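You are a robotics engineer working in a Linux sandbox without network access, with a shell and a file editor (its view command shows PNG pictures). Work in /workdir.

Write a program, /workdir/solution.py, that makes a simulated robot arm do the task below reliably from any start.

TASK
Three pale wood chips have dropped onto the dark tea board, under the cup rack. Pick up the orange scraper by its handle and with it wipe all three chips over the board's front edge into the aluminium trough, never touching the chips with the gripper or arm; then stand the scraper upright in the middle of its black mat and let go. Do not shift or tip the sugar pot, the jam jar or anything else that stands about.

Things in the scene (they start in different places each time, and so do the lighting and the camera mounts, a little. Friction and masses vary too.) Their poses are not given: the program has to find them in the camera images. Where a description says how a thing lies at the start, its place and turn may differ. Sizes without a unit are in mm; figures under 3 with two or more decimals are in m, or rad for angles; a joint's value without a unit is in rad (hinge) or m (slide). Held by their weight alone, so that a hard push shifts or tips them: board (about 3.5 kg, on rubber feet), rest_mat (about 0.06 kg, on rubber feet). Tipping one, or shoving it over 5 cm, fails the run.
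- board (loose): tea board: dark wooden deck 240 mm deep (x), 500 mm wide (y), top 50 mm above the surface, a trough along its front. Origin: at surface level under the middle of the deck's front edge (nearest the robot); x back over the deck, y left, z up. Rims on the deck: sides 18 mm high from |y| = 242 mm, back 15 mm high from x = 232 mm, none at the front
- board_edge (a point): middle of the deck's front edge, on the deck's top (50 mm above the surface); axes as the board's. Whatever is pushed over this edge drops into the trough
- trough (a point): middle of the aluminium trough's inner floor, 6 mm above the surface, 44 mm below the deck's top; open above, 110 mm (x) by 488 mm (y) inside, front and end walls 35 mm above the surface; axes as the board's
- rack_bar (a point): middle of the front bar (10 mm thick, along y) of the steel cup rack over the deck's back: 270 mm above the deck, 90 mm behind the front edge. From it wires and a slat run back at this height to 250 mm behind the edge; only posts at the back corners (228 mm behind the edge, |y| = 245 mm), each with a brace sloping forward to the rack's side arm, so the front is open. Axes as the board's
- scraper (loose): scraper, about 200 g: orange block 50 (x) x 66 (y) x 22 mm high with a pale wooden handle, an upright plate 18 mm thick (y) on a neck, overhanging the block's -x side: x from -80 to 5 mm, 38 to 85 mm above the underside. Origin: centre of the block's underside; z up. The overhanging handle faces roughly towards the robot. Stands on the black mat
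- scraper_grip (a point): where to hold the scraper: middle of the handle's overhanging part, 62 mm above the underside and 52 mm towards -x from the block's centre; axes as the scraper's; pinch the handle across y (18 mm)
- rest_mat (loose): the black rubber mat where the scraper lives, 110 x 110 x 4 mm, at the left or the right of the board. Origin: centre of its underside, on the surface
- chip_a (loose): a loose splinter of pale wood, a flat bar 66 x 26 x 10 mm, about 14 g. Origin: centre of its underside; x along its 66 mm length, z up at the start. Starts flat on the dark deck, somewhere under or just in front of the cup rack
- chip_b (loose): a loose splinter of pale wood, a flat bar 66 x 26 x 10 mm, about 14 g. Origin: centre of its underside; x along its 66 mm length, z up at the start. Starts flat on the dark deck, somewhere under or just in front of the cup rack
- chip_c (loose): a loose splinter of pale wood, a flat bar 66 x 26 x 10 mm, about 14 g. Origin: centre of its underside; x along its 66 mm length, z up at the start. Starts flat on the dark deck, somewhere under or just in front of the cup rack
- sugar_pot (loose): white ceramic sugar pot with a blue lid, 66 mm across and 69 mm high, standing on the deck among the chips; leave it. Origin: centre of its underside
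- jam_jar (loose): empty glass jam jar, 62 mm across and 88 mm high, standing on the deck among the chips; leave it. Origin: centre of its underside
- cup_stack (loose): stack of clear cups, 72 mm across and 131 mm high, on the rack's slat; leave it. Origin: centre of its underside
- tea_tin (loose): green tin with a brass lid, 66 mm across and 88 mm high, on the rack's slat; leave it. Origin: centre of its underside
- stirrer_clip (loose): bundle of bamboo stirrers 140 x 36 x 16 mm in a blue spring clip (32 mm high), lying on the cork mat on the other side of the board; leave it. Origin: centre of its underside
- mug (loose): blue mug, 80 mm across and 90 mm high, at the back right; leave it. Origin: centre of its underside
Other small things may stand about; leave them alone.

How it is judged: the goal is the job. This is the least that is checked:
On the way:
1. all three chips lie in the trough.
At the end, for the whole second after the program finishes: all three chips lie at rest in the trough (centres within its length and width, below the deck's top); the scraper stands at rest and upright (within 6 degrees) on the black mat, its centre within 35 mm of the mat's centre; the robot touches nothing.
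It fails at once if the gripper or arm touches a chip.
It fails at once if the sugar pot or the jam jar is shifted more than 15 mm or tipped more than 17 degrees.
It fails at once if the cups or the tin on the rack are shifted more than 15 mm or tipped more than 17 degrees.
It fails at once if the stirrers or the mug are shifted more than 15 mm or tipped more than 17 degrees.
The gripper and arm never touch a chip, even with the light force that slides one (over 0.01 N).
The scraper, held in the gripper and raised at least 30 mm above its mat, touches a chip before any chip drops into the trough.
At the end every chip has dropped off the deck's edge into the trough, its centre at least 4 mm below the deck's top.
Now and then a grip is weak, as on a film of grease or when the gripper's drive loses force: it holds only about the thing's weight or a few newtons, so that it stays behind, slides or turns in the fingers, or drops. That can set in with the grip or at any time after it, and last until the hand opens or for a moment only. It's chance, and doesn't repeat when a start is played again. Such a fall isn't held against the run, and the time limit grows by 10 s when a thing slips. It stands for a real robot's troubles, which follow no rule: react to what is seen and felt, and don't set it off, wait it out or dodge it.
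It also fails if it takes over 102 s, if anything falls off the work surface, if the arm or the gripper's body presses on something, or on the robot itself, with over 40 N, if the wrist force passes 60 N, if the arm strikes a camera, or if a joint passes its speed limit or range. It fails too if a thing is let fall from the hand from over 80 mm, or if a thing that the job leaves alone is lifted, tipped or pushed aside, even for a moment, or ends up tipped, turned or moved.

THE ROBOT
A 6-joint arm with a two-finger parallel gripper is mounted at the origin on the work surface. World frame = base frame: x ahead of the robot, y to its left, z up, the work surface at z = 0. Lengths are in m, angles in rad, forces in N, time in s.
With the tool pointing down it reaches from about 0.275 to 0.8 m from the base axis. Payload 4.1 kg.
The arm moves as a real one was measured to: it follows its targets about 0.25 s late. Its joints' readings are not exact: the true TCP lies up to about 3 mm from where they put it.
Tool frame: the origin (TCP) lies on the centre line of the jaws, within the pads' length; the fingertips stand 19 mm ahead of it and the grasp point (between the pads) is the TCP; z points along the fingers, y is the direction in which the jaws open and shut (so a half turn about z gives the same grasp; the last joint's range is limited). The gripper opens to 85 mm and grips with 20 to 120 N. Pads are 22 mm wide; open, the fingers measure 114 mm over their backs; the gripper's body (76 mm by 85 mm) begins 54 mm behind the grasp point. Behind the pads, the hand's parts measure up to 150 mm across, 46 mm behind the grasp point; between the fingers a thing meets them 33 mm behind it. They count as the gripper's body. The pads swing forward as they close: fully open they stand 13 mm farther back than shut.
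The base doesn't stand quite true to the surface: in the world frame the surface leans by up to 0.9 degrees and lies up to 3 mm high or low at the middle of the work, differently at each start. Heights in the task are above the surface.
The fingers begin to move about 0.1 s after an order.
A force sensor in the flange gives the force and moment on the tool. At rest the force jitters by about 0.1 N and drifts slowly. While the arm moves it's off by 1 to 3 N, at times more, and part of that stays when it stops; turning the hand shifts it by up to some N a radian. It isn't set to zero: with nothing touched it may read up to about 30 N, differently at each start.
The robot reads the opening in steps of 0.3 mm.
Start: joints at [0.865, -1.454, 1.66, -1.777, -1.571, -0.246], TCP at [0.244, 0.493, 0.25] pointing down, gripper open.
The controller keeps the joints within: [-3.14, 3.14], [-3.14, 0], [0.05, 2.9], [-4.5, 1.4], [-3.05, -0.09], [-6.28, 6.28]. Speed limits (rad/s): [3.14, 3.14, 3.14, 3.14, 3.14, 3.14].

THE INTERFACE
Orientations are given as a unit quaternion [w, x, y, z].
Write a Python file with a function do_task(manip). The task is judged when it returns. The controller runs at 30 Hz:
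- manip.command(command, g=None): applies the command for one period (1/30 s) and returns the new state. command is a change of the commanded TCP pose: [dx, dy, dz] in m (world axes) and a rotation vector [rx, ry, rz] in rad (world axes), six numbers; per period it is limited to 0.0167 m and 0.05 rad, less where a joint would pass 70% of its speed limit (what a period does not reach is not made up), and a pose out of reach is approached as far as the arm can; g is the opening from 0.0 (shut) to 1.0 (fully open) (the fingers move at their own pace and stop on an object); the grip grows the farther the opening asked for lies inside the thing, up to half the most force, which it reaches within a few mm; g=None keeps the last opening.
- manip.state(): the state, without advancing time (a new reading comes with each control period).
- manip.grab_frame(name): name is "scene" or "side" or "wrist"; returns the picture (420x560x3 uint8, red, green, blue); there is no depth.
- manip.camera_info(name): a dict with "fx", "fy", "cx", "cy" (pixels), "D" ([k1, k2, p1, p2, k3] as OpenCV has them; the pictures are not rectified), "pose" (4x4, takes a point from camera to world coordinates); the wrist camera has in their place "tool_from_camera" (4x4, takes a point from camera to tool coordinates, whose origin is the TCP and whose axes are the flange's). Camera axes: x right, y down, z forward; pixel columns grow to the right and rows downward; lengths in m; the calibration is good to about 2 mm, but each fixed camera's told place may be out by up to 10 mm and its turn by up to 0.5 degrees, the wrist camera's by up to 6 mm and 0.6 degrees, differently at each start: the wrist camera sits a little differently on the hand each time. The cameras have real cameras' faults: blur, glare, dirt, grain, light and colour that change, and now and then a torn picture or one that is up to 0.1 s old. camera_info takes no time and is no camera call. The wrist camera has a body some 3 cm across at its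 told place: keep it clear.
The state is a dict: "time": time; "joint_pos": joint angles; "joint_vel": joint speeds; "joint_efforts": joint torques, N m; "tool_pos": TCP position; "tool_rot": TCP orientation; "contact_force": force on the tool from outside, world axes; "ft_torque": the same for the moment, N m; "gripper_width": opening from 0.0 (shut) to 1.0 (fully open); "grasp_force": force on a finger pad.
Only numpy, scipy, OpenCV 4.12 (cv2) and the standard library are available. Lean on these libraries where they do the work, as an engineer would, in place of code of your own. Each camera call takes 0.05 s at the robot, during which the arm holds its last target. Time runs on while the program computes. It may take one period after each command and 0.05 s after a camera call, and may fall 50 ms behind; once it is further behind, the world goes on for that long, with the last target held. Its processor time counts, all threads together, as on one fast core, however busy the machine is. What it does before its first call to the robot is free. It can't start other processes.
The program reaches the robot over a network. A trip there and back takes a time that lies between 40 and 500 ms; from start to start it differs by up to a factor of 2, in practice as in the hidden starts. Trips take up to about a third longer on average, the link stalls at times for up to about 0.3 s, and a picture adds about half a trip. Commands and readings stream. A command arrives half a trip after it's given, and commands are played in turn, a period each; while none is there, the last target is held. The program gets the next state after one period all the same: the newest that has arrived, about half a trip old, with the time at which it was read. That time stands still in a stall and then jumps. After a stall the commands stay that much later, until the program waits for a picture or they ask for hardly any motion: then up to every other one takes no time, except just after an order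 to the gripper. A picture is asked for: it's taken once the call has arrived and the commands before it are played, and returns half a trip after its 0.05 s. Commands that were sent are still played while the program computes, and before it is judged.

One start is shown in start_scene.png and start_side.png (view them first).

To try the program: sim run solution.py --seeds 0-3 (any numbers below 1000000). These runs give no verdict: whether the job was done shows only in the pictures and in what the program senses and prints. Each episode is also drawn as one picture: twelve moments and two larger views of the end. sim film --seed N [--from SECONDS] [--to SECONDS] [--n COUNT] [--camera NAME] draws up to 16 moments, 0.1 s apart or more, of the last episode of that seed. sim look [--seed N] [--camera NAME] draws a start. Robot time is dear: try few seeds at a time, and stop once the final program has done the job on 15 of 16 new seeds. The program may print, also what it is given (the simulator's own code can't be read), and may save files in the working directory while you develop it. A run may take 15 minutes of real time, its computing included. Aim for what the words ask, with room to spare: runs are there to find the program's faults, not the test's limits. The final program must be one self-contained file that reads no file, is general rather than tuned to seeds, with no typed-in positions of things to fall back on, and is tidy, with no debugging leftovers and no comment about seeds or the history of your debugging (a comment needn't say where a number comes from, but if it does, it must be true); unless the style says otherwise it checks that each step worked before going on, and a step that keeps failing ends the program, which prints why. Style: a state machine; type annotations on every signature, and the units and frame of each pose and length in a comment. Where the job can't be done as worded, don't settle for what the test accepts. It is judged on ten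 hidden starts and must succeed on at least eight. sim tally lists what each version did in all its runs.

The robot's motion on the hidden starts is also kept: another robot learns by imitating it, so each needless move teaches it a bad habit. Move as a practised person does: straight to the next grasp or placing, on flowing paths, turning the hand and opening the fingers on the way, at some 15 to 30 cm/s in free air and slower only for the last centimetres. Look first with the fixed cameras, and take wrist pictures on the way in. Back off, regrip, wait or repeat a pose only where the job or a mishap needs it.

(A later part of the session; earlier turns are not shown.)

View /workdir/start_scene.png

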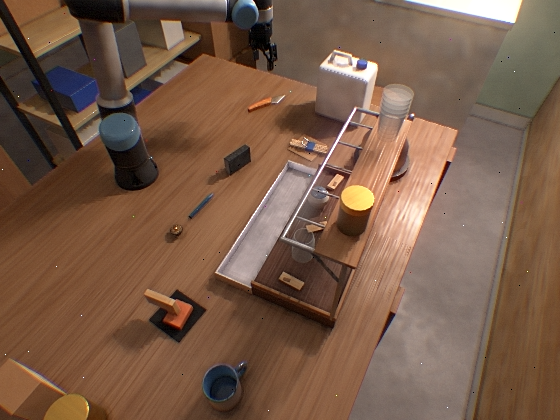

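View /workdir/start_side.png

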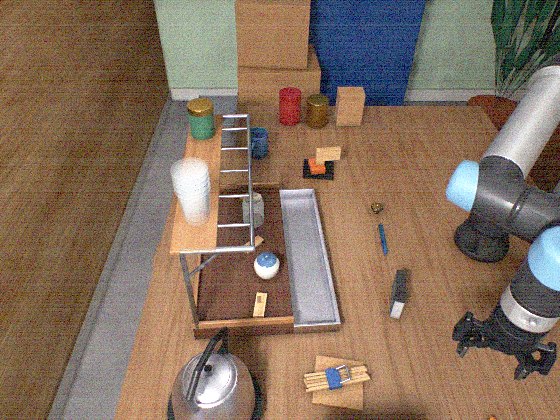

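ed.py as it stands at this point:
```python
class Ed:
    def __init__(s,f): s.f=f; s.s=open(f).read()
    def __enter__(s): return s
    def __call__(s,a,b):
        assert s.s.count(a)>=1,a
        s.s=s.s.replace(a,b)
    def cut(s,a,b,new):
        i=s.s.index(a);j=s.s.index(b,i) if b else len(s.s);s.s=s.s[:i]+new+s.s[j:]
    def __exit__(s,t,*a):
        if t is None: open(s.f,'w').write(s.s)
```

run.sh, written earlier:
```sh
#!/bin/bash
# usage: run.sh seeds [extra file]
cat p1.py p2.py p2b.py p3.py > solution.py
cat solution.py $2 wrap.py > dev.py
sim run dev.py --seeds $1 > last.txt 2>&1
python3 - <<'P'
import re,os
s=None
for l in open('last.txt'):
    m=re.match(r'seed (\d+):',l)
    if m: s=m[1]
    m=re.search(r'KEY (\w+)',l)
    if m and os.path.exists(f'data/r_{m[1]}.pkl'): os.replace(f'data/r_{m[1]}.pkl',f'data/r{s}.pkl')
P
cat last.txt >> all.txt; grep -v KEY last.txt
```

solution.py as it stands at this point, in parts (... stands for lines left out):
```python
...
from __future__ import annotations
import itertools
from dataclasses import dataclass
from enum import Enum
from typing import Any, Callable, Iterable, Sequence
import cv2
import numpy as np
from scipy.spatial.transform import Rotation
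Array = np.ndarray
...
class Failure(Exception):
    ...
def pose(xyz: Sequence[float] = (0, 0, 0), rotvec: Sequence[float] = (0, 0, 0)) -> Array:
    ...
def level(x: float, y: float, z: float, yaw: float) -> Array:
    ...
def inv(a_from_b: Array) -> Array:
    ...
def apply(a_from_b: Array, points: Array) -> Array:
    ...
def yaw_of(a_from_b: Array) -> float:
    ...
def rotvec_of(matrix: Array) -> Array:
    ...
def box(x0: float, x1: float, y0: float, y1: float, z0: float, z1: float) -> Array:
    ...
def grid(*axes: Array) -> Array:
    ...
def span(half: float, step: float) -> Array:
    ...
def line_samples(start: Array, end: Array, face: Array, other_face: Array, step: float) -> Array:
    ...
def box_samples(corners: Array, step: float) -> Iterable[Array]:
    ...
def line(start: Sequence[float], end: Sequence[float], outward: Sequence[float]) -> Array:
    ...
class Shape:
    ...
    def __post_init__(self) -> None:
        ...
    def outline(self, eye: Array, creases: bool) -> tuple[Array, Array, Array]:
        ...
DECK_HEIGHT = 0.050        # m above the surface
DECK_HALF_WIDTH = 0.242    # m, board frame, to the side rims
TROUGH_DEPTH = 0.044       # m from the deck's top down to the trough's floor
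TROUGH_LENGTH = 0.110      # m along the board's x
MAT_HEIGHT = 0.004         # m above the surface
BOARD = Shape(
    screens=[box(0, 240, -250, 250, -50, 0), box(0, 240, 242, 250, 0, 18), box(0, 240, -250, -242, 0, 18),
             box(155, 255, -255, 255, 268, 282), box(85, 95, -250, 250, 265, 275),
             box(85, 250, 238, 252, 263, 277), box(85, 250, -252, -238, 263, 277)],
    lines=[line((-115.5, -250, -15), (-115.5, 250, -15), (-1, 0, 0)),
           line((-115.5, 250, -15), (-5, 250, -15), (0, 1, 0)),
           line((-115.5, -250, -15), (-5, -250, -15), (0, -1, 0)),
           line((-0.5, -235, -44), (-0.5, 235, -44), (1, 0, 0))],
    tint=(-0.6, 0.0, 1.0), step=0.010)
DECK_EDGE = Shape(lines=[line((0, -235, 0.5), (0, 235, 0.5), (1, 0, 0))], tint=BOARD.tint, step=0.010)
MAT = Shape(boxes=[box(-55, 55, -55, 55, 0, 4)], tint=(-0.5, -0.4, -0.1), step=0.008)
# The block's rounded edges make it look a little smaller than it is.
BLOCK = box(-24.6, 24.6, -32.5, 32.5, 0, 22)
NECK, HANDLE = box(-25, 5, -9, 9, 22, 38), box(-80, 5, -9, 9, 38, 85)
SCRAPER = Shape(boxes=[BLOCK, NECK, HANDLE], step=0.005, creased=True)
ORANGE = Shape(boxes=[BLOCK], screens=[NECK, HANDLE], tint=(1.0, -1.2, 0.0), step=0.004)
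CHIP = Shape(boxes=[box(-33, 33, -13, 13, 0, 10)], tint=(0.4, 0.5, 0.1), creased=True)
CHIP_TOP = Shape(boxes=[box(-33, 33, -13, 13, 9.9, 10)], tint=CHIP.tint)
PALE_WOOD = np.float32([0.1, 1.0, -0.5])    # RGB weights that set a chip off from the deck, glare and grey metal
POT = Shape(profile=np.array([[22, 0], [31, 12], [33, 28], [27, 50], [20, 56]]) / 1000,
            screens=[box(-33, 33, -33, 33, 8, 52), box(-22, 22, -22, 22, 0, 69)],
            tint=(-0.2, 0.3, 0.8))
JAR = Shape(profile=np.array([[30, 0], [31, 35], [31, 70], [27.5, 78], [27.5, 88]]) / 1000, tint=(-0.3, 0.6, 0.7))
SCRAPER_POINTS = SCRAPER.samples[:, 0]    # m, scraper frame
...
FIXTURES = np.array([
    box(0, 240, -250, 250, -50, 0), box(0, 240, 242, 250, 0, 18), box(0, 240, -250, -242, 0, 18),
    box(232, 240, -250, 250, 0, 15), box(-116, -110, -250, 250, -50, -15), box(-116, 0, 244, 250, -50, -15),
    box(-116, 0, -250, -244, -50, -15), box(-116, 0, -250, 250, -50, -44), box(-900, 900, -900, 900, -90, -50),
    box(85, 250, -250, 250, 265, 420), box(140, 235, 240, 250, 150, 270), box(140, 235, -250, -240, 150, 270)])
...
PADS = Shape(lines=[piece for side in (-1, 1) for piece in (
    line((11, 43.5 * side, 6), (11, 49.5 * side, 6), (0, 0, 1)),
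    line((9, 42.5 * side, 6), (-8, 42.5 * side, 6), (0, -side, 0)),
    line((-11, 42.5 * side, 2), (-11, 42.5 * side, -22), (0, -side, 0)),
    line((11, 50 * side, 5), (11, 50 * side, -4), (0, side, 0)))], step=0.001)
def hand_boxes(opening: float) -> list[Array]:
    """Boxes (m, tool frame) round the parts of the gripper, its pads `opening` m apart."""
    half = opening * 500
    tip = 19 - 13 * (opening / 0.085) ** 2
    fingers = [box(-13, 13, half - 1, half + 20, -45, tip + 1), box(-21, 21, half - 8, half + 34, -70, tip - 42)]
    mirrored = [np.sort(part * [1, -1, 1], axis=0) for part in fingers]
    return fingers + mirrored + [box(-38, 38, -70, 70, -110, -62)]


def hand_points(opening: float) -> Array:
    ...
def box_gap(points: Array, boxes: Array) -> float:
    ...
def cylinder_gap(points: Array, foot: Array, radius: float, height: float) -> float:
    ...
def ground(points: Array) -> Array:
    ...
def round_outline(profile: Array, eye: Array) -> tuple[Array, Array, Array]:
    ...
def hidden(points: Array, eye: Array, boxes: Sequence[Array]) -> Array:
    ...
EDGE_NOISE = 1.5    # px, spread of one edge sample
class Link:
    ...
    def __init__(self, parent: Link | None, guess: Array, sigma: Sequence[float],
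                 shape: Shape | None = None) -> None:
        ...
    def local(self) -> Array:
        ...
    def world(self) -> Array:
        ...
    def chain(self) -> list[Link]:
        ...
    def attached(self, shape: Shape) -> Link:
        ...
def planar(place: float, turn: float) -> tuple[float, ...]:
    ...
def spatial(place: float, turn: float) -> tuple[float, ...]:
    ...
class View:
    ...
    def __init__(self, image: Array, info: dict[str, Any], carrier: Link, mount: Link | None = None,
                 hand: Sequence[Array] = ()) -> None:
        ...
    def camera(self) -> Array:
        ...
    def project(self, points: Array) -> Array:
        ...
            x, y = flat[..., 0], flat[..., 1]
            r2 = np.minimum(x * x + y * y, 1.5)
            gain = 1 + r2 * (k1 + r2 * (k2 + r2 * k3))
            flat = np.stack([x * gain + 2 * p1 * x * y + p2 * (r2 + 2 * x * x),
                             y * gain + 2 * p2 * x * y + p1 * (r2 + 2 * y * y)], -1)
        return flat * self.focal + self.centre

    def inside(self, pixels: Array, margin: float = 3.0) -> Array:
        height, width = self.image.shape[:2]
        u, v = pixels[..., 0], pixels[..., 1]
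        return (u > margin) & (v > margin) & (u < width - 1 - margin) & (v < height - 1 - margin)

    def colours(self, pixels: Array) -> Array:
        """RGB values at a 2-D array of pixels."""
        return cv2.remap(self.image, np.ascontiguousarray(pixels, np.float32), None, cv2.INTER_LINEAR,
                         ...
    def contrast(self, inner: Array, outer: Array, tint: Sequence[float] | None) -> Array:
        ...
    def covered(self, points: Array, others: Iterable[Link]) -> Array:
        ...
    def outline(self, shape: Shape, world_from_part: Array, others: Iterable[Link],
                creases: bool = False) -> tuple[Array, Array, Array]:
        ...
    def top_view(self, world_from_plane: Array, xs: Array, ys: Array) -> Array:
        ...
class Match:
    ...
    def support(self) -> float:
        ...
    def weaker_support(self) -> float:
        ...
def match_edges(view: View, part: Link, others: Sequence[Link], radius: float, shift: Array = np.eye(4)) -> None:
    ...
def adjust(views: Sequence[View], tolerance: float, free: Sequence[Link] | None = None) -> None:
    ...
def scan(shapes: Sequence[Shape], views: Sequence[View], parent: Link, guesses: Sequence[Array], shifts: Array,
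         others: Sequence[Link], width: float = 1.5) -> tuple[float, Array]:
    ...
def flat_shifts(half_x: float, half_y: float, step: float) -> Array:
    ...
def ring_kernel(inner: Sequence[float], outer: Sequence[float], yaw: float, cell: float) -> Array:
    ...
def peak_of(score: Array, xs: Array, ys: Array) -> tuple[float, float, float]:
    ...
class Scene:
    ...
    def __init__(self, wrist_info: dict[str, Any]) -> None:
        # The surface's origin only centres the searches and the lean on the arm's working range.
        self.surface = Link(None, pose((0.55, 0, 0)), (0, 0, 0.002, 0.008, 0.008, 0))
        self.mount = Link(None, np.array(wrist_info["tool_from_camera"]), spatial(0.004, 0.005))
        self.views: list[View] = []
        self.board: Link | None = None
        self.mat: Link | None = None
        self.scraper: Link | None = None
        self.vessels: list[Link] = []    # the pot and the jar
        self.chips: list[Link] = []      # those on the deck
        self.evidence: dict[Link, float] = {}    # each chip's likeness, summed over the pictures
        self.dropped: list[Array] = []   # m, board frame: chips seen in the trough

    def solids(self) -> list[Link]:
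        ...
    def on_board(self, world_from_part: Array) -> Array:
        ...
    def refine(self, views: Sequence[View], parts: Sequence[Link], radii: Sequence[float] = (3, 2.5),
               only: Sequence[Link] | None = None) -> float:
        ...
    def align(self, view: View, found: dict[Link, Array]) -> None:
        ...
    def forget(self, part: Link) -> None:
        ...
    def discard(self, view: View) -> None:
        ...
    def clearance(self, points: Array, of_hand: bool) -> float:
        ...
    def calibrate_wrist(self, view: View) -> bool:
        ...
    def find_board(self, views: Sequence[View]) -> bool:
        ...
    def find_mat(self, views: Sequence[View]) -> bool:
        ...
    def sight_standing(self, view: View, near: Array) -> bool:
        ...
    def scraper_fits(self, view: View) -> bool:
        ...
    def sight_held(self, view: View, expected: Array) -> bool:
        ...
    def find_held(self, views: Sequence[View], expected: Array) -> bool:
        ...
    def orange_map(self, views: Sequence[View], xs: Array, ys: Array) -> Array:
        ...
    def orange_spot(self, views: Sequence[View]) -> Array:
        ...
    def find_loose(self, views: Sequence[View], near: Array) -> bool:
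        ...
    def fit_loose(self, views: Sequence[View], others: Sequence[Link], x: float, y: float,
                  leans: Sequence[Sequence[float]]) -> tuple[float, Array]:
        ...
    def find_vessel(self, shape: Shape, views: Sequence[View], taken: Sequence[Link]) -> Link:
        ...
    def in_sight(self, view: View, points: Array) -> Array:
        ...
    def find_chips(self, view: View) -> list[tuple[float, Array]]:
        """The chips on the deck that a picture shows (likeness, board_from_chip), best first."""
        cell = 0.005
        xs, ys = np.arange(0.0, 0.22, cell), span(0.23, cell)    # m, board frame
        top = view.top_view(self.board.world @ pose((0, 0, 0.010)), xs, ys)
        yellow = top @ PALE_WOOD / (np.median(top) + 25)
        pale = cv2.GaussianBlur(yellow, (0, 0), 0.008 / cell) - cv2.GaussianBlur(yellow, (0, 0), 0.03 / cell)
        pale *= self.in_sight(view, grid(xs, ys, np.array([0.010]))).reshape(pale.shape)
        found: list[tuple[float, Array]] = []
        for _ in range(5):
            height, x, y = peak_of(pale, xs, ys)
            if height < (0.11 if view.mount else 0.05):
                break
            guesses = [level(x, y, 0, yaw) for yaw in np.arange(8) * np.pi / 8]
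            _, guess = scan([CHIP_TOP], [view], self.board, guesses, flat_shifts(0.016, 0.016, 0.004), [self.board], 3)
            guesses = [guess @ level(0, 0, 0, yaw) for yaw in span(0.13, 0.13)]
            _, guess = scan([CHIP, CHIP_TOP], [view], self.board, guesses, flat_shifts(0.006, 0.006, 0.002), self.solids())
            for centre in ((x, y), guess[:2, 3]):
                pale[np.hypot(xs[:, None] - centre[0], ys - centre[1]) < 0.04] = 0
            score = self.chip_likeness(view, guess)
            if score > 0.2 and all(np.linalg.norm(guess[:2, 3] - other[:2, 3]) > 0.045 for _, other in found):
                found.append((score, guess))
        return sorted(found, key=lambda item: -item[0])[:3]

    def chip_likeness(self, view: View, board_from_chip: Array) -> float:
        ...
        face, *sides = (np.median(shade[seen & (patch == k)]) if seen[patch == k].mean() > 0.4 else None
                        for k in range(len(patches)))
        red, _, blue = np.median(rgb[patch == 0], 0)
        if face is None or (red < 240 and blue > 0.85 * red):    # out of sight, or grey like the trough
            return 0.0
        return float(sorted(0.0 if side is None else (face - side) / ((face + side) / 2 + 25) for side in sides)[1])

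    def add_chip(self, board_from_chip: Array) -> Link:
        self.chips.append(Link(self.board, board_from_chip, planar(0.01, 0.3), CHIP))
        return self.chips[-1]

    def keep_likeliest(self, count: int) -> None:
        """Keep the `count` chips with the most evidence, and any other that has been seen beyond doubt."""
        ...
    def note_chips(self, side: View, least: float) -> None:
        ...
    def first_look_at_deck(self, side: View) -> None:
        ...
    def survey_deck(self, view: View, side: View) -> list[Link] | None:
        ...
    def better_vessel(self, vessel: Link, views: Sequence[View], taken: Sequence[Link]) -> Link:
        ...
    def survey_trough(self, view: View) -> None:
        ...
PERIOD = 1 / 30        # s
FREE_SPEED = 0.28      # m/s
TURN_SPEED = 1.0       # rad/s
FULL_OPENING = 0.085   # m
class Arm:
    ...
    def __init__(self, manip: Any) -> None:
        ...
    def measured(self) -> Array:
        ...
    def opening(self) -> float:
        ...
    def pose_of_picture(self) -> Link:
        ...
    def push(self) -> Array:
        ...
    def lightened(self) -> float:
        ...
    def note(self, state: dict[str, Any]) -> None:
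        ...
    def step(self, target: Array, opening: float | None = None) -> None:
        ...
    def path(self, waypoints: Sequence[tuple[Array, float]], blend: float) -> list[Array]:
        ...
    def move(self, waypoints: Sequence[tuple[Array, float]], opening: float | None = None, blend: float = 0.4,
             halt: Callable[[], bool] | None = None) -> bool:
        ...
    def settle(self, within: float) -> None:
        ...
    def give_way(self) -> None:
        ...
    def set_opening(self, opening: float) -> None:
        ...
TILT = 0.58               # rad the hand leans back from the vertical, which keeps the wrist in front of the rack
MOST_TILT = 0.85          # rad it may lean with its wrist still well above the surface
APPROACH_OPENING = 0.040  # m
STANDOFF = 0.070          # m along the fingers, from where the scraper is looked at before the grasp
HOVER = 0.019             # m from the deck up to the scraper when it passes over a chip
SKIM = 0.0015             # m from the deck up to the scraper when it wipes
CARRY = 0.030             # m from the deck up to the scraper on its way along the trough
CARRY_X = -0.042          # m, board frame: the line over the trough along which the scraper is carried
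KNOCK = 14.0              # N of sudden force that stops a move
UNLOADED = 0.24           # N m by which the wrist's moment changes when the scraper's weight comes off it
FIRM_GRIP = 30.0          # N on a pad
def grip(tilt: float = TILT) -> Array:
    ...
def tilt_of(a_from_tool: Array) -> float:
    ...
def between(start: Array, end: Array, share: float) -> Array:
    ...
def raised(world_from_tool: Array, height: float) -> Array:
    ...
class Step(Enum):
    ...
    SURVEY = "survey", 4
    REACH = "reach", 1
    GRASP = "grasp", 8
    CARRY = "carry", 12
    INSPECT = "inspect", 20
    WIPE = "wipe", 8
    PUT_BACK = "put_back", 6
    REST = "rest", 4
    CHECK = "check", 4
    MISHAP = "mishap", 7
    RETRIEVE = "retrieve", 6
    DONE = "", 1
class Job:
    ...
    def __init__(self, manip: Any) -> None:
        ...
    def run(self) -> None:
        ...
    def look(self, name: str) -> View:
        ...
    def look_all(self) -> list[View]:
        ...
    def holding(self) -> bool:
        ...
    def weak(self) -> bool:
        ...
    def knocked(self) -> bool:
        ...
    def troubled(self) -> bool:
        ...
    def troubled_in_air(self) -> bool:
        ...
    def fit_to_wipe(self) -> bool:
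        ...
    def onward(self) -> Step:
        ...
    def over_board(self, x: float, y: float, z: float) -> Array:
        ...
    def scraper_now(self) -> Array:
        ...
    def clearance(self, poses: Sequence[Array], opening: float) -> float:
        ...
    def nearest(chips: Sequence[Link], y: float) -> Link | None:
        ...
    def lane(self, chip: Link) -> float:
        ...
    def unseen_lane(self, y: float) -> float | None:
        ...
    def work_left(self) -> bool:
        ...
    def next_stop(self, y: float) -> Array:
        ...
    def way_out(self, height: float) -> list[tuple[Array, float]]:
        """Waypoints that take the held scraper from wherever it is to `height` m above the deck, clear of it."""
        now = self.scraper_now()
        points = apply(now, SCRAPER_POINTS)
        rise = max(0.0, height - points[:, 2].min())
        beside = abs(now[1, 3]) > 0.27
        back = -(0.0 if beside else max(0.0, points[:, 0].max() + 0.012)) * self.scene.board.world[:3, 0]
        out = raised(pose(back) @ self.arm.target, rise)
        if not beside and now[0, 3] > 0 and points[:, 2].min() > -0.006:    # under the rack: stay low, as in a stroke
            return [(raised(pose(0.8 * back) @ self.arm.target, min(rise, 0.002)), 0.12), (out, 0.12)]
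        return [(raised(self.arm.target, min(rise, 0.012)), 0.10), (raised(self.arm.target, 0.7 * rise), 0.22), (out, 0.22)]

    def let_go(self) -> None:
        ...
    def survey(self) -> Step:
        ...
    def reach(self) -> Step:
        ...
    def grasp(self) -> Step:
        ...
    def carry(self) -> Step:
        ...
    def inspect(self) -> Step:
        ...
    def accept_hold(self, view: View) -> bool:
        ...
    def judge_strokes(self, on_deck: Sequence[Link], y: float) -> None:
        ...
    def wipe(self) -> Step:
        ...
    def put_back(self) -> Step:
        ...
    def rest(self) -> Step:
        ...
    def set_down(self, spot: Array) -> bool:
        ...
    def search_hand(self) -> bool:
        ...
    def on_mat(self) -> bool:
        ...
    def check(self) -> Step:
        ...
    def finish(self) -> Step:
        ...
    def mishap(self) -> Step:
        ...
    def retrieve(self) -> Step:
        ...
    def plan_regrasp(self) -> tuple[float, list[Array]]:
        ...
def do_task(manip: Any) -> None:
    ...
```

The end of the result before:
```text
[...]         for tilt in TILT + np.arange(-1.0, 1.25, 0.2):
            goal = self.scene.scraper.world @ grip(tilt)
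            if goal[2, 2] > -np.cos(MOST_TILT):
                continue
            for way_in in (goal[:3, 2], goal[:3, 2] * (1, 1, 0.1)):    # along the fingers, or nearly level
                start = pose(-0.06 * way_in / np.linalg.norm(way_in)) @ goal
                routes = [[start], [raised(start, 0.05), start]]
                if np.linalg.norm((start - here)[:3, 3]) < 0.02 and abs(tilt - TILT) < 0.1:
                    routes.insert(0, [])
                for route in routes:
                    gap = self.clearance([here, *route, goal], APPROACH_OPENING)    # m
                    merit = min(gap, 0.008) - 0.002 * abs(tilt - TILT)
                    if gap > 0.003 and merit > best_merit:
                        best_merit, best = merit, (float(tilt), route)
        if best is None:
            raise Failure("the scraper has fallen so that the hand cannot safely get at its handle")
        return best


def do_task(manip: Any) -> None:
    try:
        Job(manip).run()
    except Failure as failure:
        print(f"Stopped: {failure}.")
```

```bash
cd /workdir && python3 - <<'E'
from ed import Ed
with Ed('solution.py') as r:
    r("""            _, guess = scan([CHIP, CHIP_TOP], [view], self.board, guesses, flat_shifts(0.006, 0.006, 0.002), self.solids())
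""","""            _, guess = scan([CHIP, CHIP_TOP], [view], self.board, guesses, flat_shifts(0.006, 0.006, 0.002),
                            self.solids())
""")
    r("""        return [(raised(self.arm.target, min(rise, 0.012)), 0.10), (raised(self.arm.target, 0.7 * rise), 0.22), (out, 0.22)]
""","""        return [(raised(self.arm.target, min(rise, 0.012)), 0.10), (raised(self.arm.target, 0.7 * rise), 0.22),
                (out, 0.22)]
""")
    r("# The block's rounded edges make it look a little smaller than it is.","# The block looks a little smaller in the pictures than it is.")
    r("    half = opening * 500\n    tip = 19 - 13 * (opening / 0.085) ** 2\n","    half = opening * 500                       # mm along y to a pad's face\n    tip = 19 - 13 * (opening / 0.085) ** 2     # mm along z to the fingertips\n")
    r("""margin: float = 3.0) -> Array:
        height""","""margin: float = 3.0) -> Array:
        \"\"\"Which pixels lie at least `margin` px within the picture.\"\"\"
        height""")
    r("""    def add_chip(self, board_from_chip: Array) -> Link:""","""    def add_chip(self, board_from_chip: Array) -> Link:""")
    r("""        self.mount = Link(None, np.array(wrist_info["tool_from_camera"]), spatial(0.004, 0.005))
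        self.views: list[View] = []
        self.board: Link | None = None
        self.mat: Link | None = None
        self.scraper: Link | None = None
        self.vessels: list[Link] = []    # the pot and the jar
        self.chips: list[Link] = []      # those on the deck
""","""        self.mount = Link(None, np.array(wrist_info["tool_from_camera"]), spatial(0.004, 0.005))
        self.views: list[View] = []
        self.board: Link | None = None      # in the surface frame
        self.mat: Link | None = None        # in the surface frame
        self.scraper: Link | None = None    # in the frame of what bears it: surface, board or tool
        self.vessels: list[Link] = []       # the pot and the jar, in the board frame
        self.chips: list[Link] = []         # those on the deck, in the board frame
""")
    r("        self.dropped: list[Array] = []   # m,","        self.dropped: list[Array] = []      # m,")
E
awk 'length>120{print FILENAME": "FNR}' solution.py; python3 -m pyflakes solution.py; sed -i '/^cat p1.py/d' run.sh; mkdir -p old && mv p1.py p2.py p2b.py p3.py old/; md5sum solution.py; sim run solution.py --seeds 200-203
```

```text
ae7acf16c2ae8d2c19cf8f7d9630b4ed  solution.py
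seed 200: ran (27.77 s, 1.77 s of it while the program computed)
  peaks (forces smoothed over 0.04 s; joint_speed as a share of its limit): {'wrist_N': 3.66, 'joint_speed': 0.29}
  printed:
      0.0 s  SURVEY
      0.7 s  REACH
      4.1 s  GRASP
      5.9 s  CARRY
      7.3 s  INSPECT
      7.9 s  WIPE
     11.4 s  INSPECT
     11.9 s  WIPE
     16.1 s  INSPECT
     16.9 s  WIPE
     20.5 s  INSPECT
     21.2 s  PUT_BACK
     25.6 s  CHECK
    Three chips are in the trough and the scraper stands on its mat.
seed 201: ran (26.96 s, 1.73 s of it while the program computed)
  peaks (forces smoothed over 0.04 s; joint_speed as a share of its limit): {'wrist_N': 4.99, 'joint_speed': 0.34}
  printed:
      0.0 s  SURVEY
      0.6 s  REACH
      3.7 s  GRASP
      5.5 s  CARRY
      7.0 s  INSPECT
      7.6 s  WIPE
     11.5 s  INSPECT
     11.9 s  WIPE
     15.6 s  INSPECT
     16.2 s  WIPE
     19.7 s  INSPECT
     20.1 s  PUT_BACK
     25.0 s  CHECK
    Three chips are in the trough and the scraper stands on its mat.
seed 202: ran (34.79 s, 2.67 s of it while the program computed)
  peaks (forces smoothed over 0.04 s; joint_speed as a share of its limit): {'wrist_N': 7.68, 'joint_speed': 0.34}
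  printed:
      0.0 s  SURVEY
      0.6 s  REACH
      5.6 s  GRASP
      7.2 s  CARRY
      7.4 s  MISHAP
    Halted: fingers 18 mm apart, grip 10 N, push 1 N.
      8.7 s  RETRIEVE
      9.8 s  GRASP
     11.9 s  CARRY
     13.3 s  INSPECT
     13.8 s  WIPE
     18.5 s  INSPECT
     19.0 s  WIPE
     22.3 s  INSPECT
     22.8 s  WIPE
     26.6 s  INSPECT
     27.2 s  PUT_BACK
     31.9 s  CHECK
     32.4 s  RETRIEVE
    Three chips are in the trough and the scraper stands on its mat.
seed 203: ran (27.67 s, 1.65 s of it while the program computed)
  peaks (forces smoothed over 0.04 s; joint_speed as a share of its limit): {'wrist_N': 6.4, 'joint_speed': 0.33}
  printed:
      0.0 s  SURVEY
      0.6 s  REACH
      3.5 s  GRASP
      5.3 s  CARRY
      6.9 s  INSPECT
      7.3 s  WIPE
     12.0 s  INSPECT
     12.6 s  WIPE
     16.0 s  INSPECT
     16.5 s  WIPE
     20.1 s  INSPECT
     20.7 s  PUT_BACK
     25.7 s  CHECK
    Three chips are in the trough and the scraper stands on its mat.
seed 200 drawn, picture: /workdir/pics/film_55_200.png
seed 201 drawn, picture: /workdir/pics/film_55_201.png
seed 202 drawn, picture: /workdir/pics/film_55_202.png
seed 203 drawn, picture: /workdir/pics/film_55_203.png
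4 run
```

View /workdir/pics/film_55_202.png

View /workdir/pics/film_55_200.png

View /workdir/pics/film_55_201.png

View /workdir/pics/film_55_203.png

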